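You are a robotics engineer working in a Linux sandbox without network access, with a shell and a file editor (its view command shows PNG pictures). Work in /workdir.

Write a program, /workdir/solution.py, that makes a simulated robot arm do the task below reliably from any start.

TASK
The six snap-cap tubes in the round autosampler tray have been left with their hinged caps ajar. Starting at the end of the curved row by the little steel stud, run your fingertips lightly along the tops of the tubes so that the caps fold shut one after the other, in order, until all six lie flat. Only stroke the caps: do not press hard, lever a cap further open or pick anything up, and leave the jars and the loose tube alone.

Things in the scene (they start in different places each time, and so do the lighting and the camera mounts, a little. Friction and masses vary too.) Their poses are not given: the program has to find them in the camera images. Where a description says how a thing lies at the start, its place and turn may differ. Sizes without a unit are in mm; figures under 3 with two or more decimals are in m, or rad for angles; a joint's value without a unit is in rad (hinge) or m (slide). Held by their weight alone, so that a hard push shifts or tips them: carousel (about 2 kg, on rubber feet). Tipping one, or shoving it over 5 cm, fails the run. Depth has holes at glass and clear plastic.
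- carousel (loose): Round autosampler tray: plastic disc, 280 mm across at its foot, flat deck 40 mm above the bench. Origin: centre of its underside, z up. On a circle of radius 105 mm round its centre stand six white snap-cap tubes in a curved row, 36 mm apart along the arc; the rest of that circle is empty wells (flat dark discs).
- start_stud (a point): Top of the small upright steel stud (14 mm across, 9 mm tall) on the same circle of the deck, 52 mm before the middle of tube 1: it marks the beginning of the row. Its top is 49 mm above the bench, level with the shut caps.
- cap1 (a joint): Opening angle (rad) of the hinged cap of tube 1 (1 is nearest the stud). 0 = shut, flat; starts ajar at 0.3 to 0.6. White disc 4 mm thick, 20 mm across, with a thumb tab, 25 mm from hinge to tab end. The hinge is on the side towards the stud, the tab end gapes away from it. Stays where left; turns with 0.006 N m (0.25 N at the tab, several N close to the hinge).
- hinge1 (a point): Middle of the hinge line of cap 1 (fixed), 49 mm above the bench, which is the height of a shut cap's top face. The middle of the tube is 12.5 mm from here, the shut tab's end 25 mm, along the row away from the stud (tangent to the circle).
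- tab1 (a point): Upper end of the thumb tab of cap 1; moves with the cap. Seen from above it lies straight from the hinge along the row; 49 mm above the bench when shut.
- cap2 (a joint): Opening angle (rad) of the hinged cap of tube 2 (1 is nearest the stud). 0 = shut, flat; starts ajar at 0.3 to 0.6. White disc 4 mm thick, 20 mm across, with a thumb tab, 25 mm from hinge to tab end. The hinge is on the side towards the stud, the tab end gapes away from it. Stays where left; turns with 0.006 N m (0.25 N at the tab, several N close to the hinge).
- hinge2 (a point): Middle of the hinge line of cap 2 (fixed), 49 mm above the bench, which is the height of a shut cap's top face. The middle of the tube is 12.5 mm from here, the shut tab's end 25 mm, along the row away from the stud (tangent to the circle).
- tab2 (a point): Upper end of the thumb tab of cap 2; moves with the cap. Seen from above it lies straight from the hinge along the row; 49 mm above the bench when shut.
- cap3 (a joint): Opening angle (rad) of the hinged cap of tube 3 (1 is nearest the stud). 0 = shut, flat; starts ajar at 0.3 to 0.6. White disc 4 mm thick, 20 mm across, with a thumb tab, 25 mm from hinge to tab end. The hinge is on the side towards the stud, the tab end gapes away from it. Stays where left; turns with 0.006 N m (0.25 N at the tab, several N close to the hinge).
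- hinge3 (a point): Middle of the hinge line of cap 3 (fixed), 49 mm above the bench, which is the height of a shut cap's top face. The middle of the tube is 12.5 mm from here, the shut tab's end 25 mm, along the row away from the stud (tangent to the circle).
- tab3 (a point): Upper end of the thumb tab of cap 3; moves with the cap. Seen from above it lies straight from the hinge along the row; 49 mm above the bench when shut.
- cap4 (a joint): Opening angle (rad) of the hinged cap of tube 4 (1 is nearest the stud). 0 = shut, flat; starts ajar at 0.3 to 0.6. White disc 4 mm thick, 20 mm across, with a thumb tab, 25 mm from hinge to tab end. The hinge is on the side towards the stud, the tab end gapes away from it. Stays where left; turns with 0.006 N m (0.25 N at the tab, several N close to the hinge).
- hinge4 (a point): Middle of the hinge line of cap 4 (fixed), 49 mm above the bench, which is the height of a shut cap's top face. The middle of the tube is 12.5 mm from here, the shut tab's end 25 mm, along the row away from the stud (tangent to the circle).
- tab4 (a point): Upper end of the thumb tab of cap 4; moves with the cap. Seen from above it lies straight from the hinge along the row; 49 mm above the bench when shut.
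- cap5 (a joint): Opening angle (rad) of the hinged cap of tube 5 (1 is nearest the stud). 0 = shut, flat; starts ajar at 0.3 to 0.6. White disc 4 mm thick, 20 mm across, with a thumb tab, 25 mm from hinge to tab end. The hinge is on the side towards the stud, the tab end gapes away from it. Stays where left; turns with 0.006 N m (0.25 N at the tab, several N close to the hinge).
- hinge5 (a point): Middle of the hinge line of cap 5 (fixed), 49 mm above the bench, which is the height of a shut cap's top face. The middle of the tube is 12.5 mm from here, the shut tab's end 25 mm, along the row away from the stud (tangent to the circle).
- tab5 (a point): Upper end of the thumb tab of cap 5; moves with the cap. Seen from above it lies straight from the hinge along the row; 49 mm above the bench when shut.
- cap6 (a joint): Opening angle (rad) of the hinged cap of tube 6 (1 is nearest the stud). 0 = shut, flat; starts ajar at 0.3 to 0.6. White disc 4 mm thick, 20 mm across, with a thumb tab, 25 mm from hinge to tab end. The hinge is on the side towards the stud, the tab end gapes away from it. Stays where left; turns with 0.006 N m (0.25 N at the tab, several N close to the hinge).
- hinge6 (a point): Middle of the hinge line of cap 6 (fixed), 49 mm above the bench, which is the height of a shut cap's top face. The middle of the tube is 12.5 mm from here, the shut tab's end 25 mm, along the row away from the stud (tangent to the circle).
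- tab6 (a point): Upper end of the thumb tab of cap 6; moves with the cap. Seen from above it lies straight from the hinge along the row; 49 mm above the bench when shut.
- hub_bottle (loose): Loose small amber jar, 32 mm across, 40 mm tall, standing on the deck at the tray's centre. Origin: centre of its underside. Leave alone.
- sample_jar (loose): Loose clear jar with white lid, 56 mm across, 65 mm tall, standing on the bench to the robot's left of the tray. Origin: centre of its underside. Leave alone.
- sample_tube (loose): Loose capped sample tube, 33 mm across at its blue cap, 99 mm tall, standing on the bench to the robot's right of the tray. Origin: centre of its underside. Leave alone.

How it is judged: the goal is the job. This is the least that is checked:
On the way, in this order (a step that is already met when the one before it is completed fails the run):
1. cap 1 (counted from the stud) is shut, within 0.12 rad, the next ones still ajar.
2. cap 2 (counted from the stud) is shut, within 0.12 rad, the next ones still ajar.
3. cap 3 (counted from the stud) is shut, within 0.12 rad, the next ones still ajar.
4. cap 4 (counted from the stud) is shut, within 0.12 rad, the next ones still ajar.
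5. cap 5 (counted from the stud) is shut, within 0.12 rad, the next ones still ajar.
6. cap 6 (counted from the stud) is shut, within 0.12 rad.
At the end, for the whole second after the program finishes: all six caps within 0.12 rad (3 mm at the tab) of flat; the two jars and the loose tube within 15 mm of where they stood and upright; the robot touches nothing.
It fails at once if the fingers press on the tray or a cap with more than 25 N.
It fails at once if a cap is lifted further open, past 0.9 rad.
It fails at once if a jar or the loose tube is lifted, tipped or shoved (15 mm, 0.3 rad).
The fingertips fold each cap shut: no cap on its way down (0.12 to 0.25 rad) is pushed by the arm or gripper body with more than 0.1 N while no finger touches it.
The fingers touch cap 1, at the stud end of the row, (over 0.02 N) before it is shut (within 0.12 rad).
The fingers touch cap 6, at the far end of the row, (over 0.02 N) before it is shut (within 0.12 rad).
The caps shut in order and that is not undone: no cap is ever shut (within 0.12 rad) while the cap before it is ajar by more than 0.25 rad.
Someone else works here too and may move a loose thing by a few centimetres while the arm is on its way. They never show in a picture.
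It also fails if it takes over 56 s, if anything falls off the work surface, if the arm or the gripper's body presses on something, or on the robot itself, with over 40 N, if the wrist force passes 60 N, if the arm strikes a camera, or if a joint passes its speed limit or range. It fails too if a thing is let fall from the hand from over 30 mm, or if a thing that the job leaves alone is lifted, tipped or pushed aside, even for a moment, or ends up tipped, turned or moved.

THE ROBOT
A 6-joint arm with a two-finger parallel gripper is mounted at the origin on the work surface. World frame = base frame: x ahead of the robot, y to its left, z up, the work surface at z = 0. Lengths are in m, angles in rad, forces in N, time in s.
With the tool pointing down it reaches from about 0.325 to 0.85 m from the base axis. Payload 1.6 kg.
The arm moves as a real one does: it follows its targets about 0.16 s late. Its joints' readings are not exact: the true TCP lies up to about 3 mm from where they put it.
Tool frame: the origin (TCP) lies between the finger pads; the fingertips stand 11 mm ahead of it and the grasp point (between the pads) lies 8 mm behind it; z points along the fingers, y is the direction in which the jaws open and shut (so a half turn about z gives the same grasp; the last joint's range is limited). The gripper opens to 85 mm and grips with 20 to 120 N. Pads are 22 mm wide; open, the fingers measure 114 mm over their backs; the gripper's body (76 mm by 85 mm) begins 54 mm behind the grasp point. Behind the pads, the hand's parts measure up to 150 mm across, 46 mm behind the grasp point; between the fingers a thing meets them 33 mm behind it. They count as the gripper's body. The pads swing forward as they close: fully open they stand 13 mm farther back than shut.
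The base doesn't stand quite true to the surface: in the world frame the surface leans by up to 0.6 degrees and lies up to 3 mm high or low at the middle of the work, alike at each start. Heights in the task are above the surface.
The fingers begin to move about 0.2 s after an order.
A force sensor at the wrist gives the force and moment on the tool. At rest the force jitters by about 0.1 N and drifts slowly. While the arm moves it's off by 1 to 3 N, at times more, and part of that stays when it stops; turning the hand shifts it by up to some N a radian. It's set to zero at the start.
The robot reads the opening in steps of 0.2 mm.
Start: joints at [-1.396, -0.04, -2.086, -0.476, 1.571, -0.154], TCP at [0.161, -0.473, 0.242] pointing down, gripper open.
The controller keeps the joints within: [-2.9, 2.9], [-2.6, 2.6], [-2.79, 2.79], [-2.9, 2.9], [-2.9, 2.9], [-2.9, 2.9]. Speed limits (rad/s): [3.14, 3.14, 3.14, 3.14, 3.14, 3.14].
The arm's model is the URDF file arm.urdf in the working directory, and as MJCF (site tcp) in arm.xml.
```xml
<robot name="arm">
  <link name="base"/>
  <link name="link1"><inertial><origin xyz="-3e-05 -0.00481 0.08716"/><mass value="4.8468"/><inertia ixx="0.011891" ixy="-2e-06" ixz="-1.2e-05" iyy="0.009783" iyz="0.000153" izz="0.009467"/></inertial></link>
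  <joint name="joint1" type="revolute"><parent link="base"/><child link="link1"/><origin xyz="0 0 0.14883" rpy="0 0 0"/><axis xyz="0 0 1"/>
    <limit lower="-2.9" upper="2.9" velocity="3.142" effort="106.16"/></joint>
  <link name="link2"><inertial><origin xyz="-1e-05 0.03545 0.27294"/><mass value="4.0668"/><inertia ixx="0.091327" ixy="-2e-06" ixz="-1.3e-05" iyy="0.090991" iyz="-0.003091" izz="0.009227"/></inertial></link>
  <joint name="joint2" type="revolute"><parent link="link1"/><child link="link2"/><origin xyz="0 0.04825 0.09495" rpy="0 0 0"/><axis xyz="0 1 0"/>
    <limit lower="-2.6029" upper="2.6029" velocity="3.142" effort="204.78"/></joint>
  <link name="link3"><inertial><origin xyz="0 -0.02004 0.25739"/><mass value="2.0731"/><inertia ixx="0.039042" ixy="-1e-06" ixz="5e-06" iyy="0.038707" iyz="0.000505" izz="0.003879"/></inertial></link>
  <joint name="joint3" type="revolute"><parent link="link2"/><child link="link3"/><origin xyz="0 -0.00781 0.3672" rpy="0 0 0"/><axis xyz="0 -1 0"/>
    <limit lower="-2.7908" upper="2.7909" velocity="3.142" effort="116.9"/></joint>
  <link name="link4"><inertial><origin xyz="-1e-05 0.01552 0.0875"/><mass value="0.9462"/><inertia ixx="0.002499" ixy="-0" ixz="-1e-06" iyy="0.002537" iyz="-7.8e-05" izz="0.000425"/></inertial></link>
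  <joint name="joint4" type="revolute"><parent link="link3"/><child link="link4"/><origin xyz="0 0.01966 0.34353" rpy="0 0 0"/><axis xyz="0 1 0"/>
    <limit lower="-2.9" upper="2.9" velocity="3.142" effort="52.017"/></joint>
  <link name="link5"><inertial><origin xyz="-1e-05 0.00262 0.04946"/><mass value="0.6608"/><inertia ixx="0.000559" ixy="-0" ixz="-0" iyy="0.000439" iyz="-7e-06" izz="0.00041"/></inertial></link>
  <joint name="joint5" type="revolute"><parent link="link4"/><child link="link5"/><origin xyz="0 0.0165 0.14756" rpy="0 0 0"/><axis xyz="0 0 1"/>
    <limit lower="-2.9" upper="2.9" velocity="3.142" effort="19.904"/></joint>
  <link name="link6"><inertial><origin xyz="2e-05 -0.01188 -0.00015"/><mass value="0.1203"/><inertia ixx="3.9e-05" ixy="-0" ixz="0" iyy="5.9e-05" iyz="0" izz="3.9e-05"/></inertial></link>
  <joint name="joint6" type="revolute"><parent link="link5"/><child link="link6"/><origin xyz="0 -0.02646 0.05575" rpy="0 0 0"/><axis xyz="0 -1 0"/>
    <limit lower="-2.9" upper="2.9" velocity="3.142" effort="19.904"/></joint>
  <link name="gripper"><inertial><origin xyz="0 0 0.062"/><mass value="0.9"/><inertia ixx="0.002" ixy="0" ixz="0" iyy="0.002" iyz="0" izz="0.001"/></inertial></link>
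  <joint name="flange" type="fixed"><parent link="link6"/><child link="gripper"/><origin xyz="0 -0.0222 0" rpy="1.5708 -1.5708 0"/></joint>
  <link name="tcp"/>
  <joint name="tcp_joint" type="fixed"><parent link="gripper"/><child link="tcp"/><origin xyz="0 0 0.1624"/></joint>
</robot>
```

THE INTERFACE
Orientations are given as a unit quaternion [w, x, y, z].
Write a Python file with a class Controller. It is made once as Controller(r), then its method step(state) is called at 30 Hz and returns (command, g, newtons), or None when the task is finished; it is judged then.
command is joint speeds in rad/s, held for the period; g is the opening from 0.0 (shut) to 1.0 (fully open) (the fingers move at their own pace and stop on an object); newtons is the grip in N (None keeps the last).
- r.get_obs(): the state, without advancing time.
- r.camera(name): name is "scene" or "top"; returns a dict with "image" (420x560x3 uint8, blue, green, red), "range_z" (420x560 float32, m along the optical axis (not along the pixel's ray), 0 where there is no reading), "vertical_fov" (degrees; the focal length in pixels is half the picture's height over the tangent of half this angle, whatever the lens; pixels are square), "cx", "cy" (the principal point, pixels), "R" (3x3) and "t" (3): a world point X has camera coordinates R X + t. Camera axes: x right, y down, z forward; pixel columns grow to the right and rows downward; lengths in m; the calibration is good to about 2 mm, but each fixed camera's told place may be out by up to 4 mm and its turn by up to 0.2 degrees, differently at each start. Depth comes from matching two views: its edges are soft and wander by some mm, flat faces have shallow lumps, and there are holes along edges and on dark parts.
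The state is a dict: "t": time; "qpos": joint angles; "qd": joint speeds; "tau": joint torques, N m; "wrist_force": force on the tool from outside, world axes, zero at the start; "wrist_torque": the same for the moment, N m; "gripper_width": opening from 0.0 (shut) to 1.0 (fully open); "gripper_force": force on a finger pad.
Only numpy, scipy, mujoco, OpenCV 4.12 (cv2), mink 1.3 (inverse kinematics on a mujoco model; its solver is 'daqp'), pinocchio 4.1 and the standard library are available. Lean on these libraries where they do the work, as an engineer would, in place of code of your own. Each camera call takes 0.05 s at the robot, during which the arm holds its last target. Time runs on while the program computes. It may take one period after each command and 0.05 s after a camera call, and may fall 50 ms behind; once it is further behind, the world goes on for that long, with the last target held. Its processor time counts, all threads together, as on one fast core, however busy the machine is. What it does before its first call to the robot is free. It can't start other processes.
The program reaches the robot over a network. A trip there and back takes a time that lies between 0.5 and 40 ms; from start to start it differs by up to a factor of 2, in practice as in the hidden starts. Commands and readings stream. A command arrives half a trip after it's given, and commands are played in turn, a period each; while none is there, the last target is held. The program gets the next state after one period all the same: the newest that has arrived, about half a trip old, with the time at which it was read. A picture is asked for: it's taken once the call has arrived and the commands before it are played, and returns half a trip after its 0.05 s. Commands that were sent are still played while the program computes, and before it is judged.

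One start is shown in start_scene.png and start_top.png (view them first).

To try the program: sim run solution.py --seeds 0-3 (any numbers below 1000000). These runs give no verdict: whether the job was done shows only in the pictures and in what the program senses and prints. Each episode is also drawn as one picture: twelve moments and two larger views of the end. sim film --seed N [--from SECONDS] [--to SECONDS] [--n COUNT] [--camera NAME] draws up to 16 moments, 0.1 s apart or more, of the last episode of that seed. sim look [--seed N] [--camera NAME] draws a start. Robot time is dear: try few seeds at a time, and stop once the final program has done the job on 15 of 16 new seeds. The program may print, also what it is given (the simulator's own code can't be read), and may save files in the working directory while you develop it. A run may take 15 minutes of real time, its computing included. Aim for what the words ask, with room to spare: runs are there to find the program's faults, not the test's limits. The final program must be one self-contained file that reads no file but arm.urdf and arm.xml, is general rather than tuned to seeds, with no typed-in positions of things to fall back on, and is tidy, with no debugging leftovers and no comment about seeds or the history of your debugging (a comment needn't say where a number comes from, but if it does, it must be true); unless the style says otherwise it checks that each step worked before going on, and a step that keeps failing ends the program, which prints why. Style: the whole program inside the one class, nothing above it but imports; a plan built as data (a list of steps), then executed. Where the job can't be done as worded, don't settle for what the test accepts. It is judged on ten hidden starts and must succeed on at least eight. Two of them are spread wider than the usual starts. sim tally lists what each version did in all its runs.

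View /workdir/start_scene.png

View /workdir/start_top.png

```bash
cd /workdir; ls -la; cat arm.xml; sim --help; nproc
```

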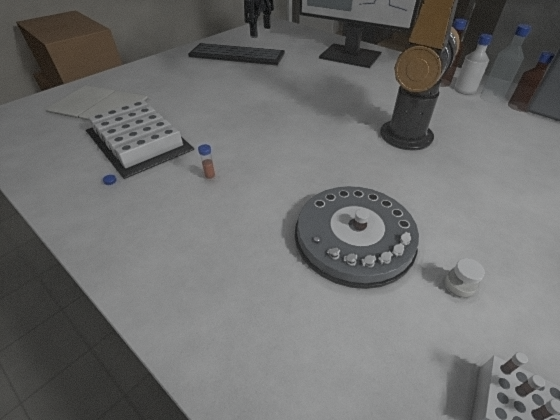

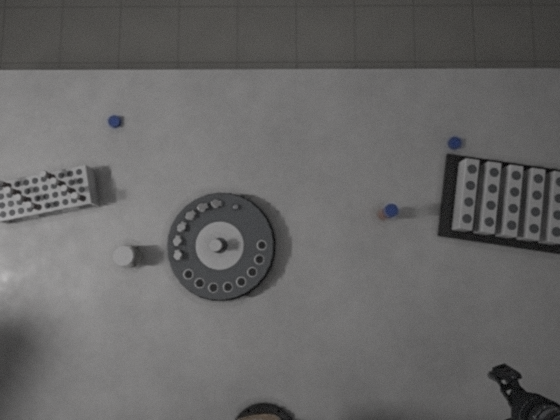

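```text
total 592
drwxr-xr-x  3 agent agent   4096 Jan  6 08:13 .
drwxr-xr-x 23 root  root    4096 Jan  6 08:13 ..
-rw-r--r--  1 agent agent   3058 Jan  1  1970 arm.urdf
-rw-r--r--  1 agent agent   2099 Jan  1  1970 arm.xml
drwxr-xr-x  2 agent agent   4096 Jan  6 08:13 pics
-rw-r--r--  1 agent agent 295952 Jan  1  1970 start_scene.png
-rw-r--r--  1 agent agent 285439 Jan  1  1970 start_top.png
<mujoco model="arm">
  <compiler angle="radian" eulerseq="XYZ"/>
  <worldbody>
    <body name="link1" pos="0 0 0.14883" euler="0 0 0">
      <joint name="joint1" axis="0 0 1" range="-2.9 2.9" armature="0.575"/>
      <inertial pos="-3e-05 -0.00481 0.08716" mass="4.8468" fullinertia="0.011891 0.009783 0.009467 -2e-06 -1.2e-05 0.000153"/>
      <body name="link2" pos="0 0.04825 0.09495" euler="0 0 0">
        <joint name="joint2" axis="0 1 0" range="-2.6029 2.6029" armature="0.982"/>
        <inertial pos="-1e-05 0.03545 0.27294" mass="4.0668" fullinertia="0.091327 0.090991 0.009227 -2e-06 -1.3e-05 -0.003091"/>
        <body name="link3" pos="0 -0.00781 0.3672" euler="0 0 0">
          <joint name="joint3" axis="0 -1 0" range="-2.7908 2.7909" armature="0.412"/>
          <inertial pos="0 -0.02004 0.25739" mass="2.0731" fullinertia="0.039042 0.038707 0.003879 -1e-06 5e-06 0.000505"/>
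          <body name="link4" pos="0 0.01966 0.34353" euler="0 0 0">
            <joint name="joint4" axis="0 1 0" range="-2.9 2.9" armature="0.0703"/>
            <inertial pos="-1e-05 0.01552 0.0875" mass="0.9462" fullinertia="0.002499 0.002537 0.000425 -0 -1e-06 -7.8e-05"/>
            <body name="link5" pos="0 0.0165 0.14756" euler="0 0 0">
              <joint name="joint5" axis="0 0 1" range="-2.9 2.9" armature="0.0204"/>
              <inertial pos="-1e-05 0.00262 0.04946" mass="0.6608" fullinertia="0.000559 0.000439 0.00041 -0 -0 -7e-06"/>
              <body name="link6" pos="0 -0.02646 0.05575" euler="0 0 0">
                <joint name="joint6" axis="0 -1 0" range="-2.9 2.9" armature="0.0141"/>
                <inertial pos="2e-05 -0.01188 -0.00015" mass="0.1203" fullinertia="3.9e-05 5.9e-05 3.9e-05 -0 0 0"/>
                <body name="gripper" pos="0 -0.0222 0" euler="1.5708 -1.5708 0">
                  <inertial pos="0 0 0.062" mass="0.9" diaginertia="0.002 0.002 0.001"/>
                  <site name="tcp" pos="0 0 0.1624"/>
                </body>
              </body>
            </body>
          </body>
        </body>
      </body>
    </body>
  </worldbody>
</mujoco>usage: sim [-h] {run,look,film,tally} ...

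positional arguments:
  {run,look,film,tally}

options:
  -h, --help            show this help message and exit
4
```

```bash
cd /workdir; sim run --help; sim look --help; sim film --help; mkdir -p data; cat > grab.py <<'E'
import pickle, time, os, numpy as np
class Controller:
    def __init__(s, r):
        d={'obs':r.get_obs()}
        for c in ('top','scene'):
            d[c]=[r.camera(c) for _ in range(4)]
        import hashlib
        name='data/g_%d.pkl'%int(time.time()*1000)
        pickle.dump(d,open(name,'wb')); print(name, d['obs'])
        for c in ('top','scene'): print({k:v for k,v in d[c][0].items() if k not in('image','range_z')})
    def step(s,state): return None
E
sim run grab.py --seeds 0-7; ls data pics
```

```text
usage: sim run [-h] [--seeds SEEDS] [--film] program

positional arguments:
  program

options:
  -h, --help     show this help message and exit
  --seeds SEEDS
  --film
usage: sim look [-h] [--seed SEED] [--camera CAMERA]

options:
  -h, --help       show this help message and exit
  --seed SEED
  --camera CAMERA
usage: sim film [-h] [--seed SEED] [--from START] [--to STOP] [--n N]
                [--camera CAMERA]

options:
  -h, --help       show this help message and exit
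  --seed SEED
  --from START
  --to STOP
  --n N
  --camera CAMERA
seed 0: ran (1.71 s)
  peaks (forces smoothed over 0.04 s; joint_speed as a share of its limit): {'wrist_N': 0.01, 'joint_speed': 0.0}
  printed:
    data/g_1799223308945.pkl {'t': 0.0, 'qpos': array([-1.39464652, -0.03977742, -2.08869361, -0.47341287,  1.57171304,
           -0.15381051]), 'qd': array([ 0.00110836, -0.00078788, -0.00194146, -0.0010541 , -0.00204419,
           -0.00034268]), 'tau': array([-1.14884087e-01, -1.97445254e+01,  1.65630237e+01, -4.29022492e+00,
           -8.13806239e-03,  5.59036845e-03]), 'wrist_force': array([0., 0., 0.]), 'wrist_torque': array([-2.77938275e-05, -3.91068032e-04,  2.36561120e-04]), 'gripper_force': 0.0, 'gripper_width': 0.9988992974238876}
    {'vertical_fov': 48.375902384328974, 'cx': 276.6108910870299, 'cy': 212.462513245398, 'R': array([[-5.91600823e-03, -9.99981327e-01, -1.53160560e-03],
           [-9.92058329e-01,  6.06155789e-03, -1.25632521e-01],
           [ 1.25639459e-01,  7.76199063e-04, -9.92075664e-01]]), 't': array([-0.03885781,  0.55676119,  1.13863706])}
    {'vertical_fov': 64.39900914161198, 'cx': 287.5593237974004, 'cy': 213.39589149844363, 'R': array([[-0.6611306 ,  0.75025593,  0.00472878],
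           [ 0.54352709,  0.48328545, -0.68630422],
           [-0.51718916, -0.4511665 , -0.72729922]]), 't': array([ 0.37747993, -0.24019613,  1.07848724])}
seed 1: ran (1.71 s)
  peaks (forces smoothed over 0.04 s; joint_speed as a share of its limit): {'wrist_N': 0.01, 'joint_speed': 0.0}
  printed:
    data/g_1799223308985.pkl {'t': 0.0, 'qpos': array([-1.39464167, -0.03977298, -2.08870037, -0.47341769,  1.57171441,
           -0.15379769]), 'qd': array([-0.00035051,  0.00024051, -0.00163031, -0.00026389,  0.00201537,
            0.00149807]), 'tau': array([-1.11866922e-01, -1.97627702e+01,  1.65699099e+01, -4.28815868e+00,
            7.23673945e-03,  1.29815978e-02]), 'wrist_force': array([0., 0., 0.]), 'wrist_torque': array([0.0045327 , 0.00302163, 0.00170797]), 'gripper_force': 0.0, 'gripper_width': 0.9988992974238876}
    {'vertical_fov': 48.375902384328974, 'cx': 276.6108910870299, 'cy': 212.462513245398, 'R': array([[-0.02008019, -0.99978187, -0.00574361],
           [-0.99069213,  0.02067056, -0.13454306],
           [ 0.13463244,  0.0029885 , -0.9908911 ]]), 't': array([-0.01844415,  0.55531316,  1.15802301])}
    {'vertical_fov': 64.39900914161198, 'cx': 287.5593237974004, 'cy': 213.39589149844363, 'R': array([[-0.62195638,  0.78303989,  0.00433528],
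           [ 0.56058787,  0.44911808, -0.69572565],
           [-0.54672799, -0.43028071, -0.71829452]]), 't': array([ 0.34914217, -0.25627177,  1.05950215])}
seed 2: ran (1.71 s)
  peaks (forces smoothed over 0.04 s; joint_speed as a share of its limit): {'wrist_N': 0.01, 'joint_speed': 0.0}
  printed:
    data/g_1799223308612.pkl {'t': 0.0, 'qpos': array([-1.39463515, -0.03977281, -2.08869725, -0.47341332,  1.57170914,
           -0.1537938 ]), 'qd': array([-0.00061358, -0.00107664,  0.00151273,  0.00058507,  0.00099315,
           -0.00189391]), 'tau': array([-1.14834104e-01, -1.97750345e+01,  1.65624800e+01, -4.29050229e+00,
           -6.87558490e-03, -9.99726410e-03]), 'wrist_force': array([0., 0., 0.]), 'wrist_torque': array([-6.95821009e-05,  6.58502407e-04,  4.96572353e-04]), 'gripper_force': 0.0, 'gripper_width': 0.9988992974238876}
    {'vertical_fov': 48.375902384328974, 'cx': 276.6108910870299, 'cy': 212.462513245398, 'R': array([[ 0.01467569, -0.99961397,  0.02359115],
           [-0.99149568, -0.01759962, -0.12894406],
           [ 0.12930948, -0.02149818, -0.99137122]]), 't': array([-0.05030095,  0.5578108 ,  1.16220233])}
    {'vertical_fov': 64.39900914161198, 'cx': 287.5593237974004, 'cy': 213.39589149844363, 'R': array([[-0.65790478,  0.75283325, -0.02008506],
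           [ 0.54458467,  0.45715543, -0.70316175],
           [-0.52018155, -0.47355149, -0.71074619]]), 't': array([ 0.3984408 , -0.24393939,  1.08221509])}
seed 3: ran (1.71 s)
  peaks (forces smoothed over 0.04 s; joint_speed as a share of its limit): {'wrist_N': 0.01, 'joint_speed': 0.0}
  printed:
    data/g_1799223308967.pkl {'t': 0.0, 'qpos': array([-1.39463985, -0.03977368, -2.0887021 , -0.47341387,  1.57172094,
           -0.15380024]), 'qd': array([-0.00096101,  0.00092269,  0.00040206,  0.00100502, -0.0007019 ,
           -0.00139849]), 'tau': array([-1.26479134e-01, -1.97956399e+01,  1.65593455e+01, -4.27489285e+00,
           -3.10013645e-04, -1.97024779e-03]), 'wrist_force': array([0., 0., 0.]), 'wrist_torque': array([-0.00356834,  0.0005589 ,  0.00272024]), 'gripper_force': 0.0, 'gripper_width': 0.9988992974238876}
    {'vertical_fov': 48.375902384328974, 'cx': 276.6108910870299, 'cy': 212.462513245398, 'R': array([[ 0.02333594, -0.99964911, -0.01253346],
           [-0.99471711, -0.02196354, -0.10027701],
           [ 0.09996655,  0.01480731, -0.99488061]]), 't': array([-0.02674695,  0.53686581,  1.17918464])}
    {'vertical_fov': 64.39900914161198, 'cx': 287.5593237974004, 'cy': 213.39589149844363, 'R': array([[-0.6470803 ,  0.76238626, -0.00736661],
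           [ 0.55205443,  0.46185193, -0.69421085],
           [-0.52585453, -0.45327693, -0.719734  ]]), 't': array([ 0.388472  , -0.2491662 ,  1.07932862])}
seed 4: ran (1.71 s)
  peaks (forces smoothed over 0.04 s; joint_speed as a share of its limit): {'wrist_N': 0.01, 'joint_speed': 0.0}
  printed:
    data/g_1799223315133.pkl {'t': 0.0, 'qpos': array([-1.39464053, -0.03977277, -2.08869862, -0.47340998,  1.57171542,
           -0.15380057]), 'qd': array([-0.00017715,  0.00036819, -0.00042887, -0.00111776, -0.00125884,
            0.00015914]), 'tau': array([-1.17260546e-01, -1.97858298e+01,  1.65592832e+01, -4.28498477e+00,
           -1.93184884e-02, -7.58870049e-03]), 'wrist_force': array([0., 0., 0.]), 'wrist_torque': array([ 0.000633  , -0.00118391,  0.00554014]), 'gripper_force': 0.0, 'gripper_width': 0.9988992974238876}
    {'vertical_fov': 48.375902384328974, 'cx': 276.6108910870299, 'cy': 212.462513245398, 'R': array([[ 0.01339091, -0.999757  , -0.01751069],
           [-0.99043625, -0.010857  , -0.13754332],
           [ 0.13731979,  0.01918506, -0.99034096]]), 't': array([-0.03000514,  0.55887922,  1.16117458])}
    {'vertical_fov': 64.39900914161198, 'cx': 287.5593237974004, 'cy': 213.39589149844363, 'R': array([[-0.62607839,  0.77972587, -0.0073091 ],
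           [ 0.55030381,  0.43518494, -0.71258668],
           [-0.55244146, -0.45015735, -0.701546  ]]), 't': array([ 0.34157687, -0.23951795,  1.1017149 ])}
seed 5: ran (1.7 s)
  peaks (forces smoothed over 0.04 s; joint_speed as a share of its limit): {'wrist_N': 0.01, 'joint_speed': 0.0}
  printed:
    data/g_1799223315443.pkl {'t': 0.0, 'qpos': array([-1.39463949, -0.03977792, -2.08869988, -0.47342127,  1.57171634,
           -0.15380667]), 'qd': array([ 0.00062667,  0.00209509, -0.00085732, -0.00205901,  0.00036505,
           -0.00037585]), 'tau': array([-1.15884313e-01, -1.98113301e+01,  1.65453474e+01, -4.27857198e+00,
           -2.30527661e-02,  6.50255186e-03]), 'wrist_force': array([0., 0., 0.]), 'wrist_torque': array([-0.00533178, -0.00187524, -0.00045487]), 'gripper_force': 0.0, 'gripper_width': 0.9988992974238876}
    {'vertical_fov': 48.375902384328974, 'cx': 276.6108910870299, 'cy': 212.462513245398, 'R': array([[-0.01491212, -0.99979911,  0.01339307],
           [-0.99259298,  0.01318684, -0.12076952],
           [ 0.12056865, -0.0150948 , -0.99259022]]), 't': array([-0.03109432,  0.54668882,  1.1556594 ])}
    {'vertical_fov': 64.39900914161198, 'cx': 287.5593237974004, 'cy': 213.39589149844363, 'R': array([[-0.67718606,  0.7356597 ,  0.01496179],
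           [ 0.52296081,  0.49549856, -0.69353671],
           [-0.51762055, -0.46182896, -0.72026591]]), 't': array([ 0.40465458, -0.22577779,  1.06500098])}
seed 6: ran (1.7 s)
  peaks (forces smoothed over 0.04 s; joint_speed as a share of its limit): {'wrist_N': 0.01, 'joint_speed': 0.0}
  printed:
    data/g_1799223315533.pkl {'t': 0.0, 'qpos': array([-1.39464696, -0.03977871, -2.08870006, -0.47341595,  1.57170752,
           -0.15379463]), 'qd': array([-0.00108704,  0.00168749,  0.0003266 , -0.00128434, -0.000961  ,
            0.00031653]), 'tau': array([-1.21586999e-01, -1.97872983e+01,  1.65615594e+01, -4.27194619e+00,
            6.44002557e-03,  6.24651356e-03]), 'wrist_force': array([0., 0., 0.]), 'wrist_torque': array([ 0.00065947, -0.00356811,  0.00246034]), 'gripper_force': 0.0, 'gripper_width': 0.9988992974238876}
    {'vertical_fov': 48.375902384328974, 'cx': 276.6108910870299, 'cy': 212.462513245398, 'R': array([[ 0.01191413, -0.99992762, -0.00167679],
           [-0.99400509, -0.01166127, -0.10871011],
           [ 0.10868269,  0.00296192, -0.99407208]]), 't': array([-0.05044701,  0.5597885 ,  1.16071919])}
    {'vertical_fov': 64.39900914161198, 'cx': 287.5593237974004, 'cy': 213.39589149844363, 'R': array([[-6.39399557e-01,  7.68874322e-01, -6.95450047e-04],
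           [ 5.60129465e-01,  4.65186335e-01, -6.85460908e-01],
           [-5.26709777e-01, -4.38672943e-01, -7.28109099e-01]]), 't': array([ 0.36102313, -0.25266313,  1.07607037])}
seed 7: ran (1.71 s)
  peaks (forces smoothed over 0.04 s; joint_speed as a share of its limit): {'wrist_N': 0.01, 'joint_speed': 0.0}
  printed:
    data/g_1799223315493.pkl {'t': 0.0, 'qpos': array([-1.39464518, -0.03977261, -2.08870109, -0.47342313,  1.57171546,
           -0.1538051 ]), 'qd': array([-7.87833355e-04, -5.16817242e-05,  2.82652032e-04,  1.38999765e-05,
            1.46414772e-03, -1.56213151e-03]), 'tau': array([-1.17621822e-01, -1.97716116e+01,  1.65502822e+01, -4.25867735e+00,
           -1.75365652e-02, -1.93241600e-02]), 'wrist_force': array([0., 0., 0.]), 'wrist_torque': array([ 0.00420475, -0.0014656 , -0.00388226]), 'gripper_force': 0.0, 'gripper_width': 0.9988992974238876}
    {'vertical_fov': 48.375902384328974, 'cx': 276.6108910870299, 'cy': 212.462513245398, 'R': array([[ 0.02888837, -0.99944656, -0.01649381],
           [-0.99026333, -0.02636719, -0.13668689],
           [ 0.13617635,  0.02028187, -0.99047698]]), 't': array([-0.03308661,  0.55114895,  1.14161533])}
    {'vertical_fov': 64.39900914161198, 'cx': 287.5593237974004, 'cy': 213.39589149844363, 'R': array([[-0.65317476,  0.75694767, -0.01982313],
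           [ 0.54777866,  0.45428319, -0.70254204],
           [-0.52278225, -0.46974142, -0.71136609]]), 't': array([ 0.39320896, -0.2402894 ,  1.04150245])}
8 run
data:
g_1799223308612.pkl
g_1799223308945.pkl
g_1799223308967.pkl
g_1799223308985.pkl
g_1799223315133.pkl
g_1799223315443.pkl
g_1799223315493.pkl
g_1799223315533.pkl

pics:
```

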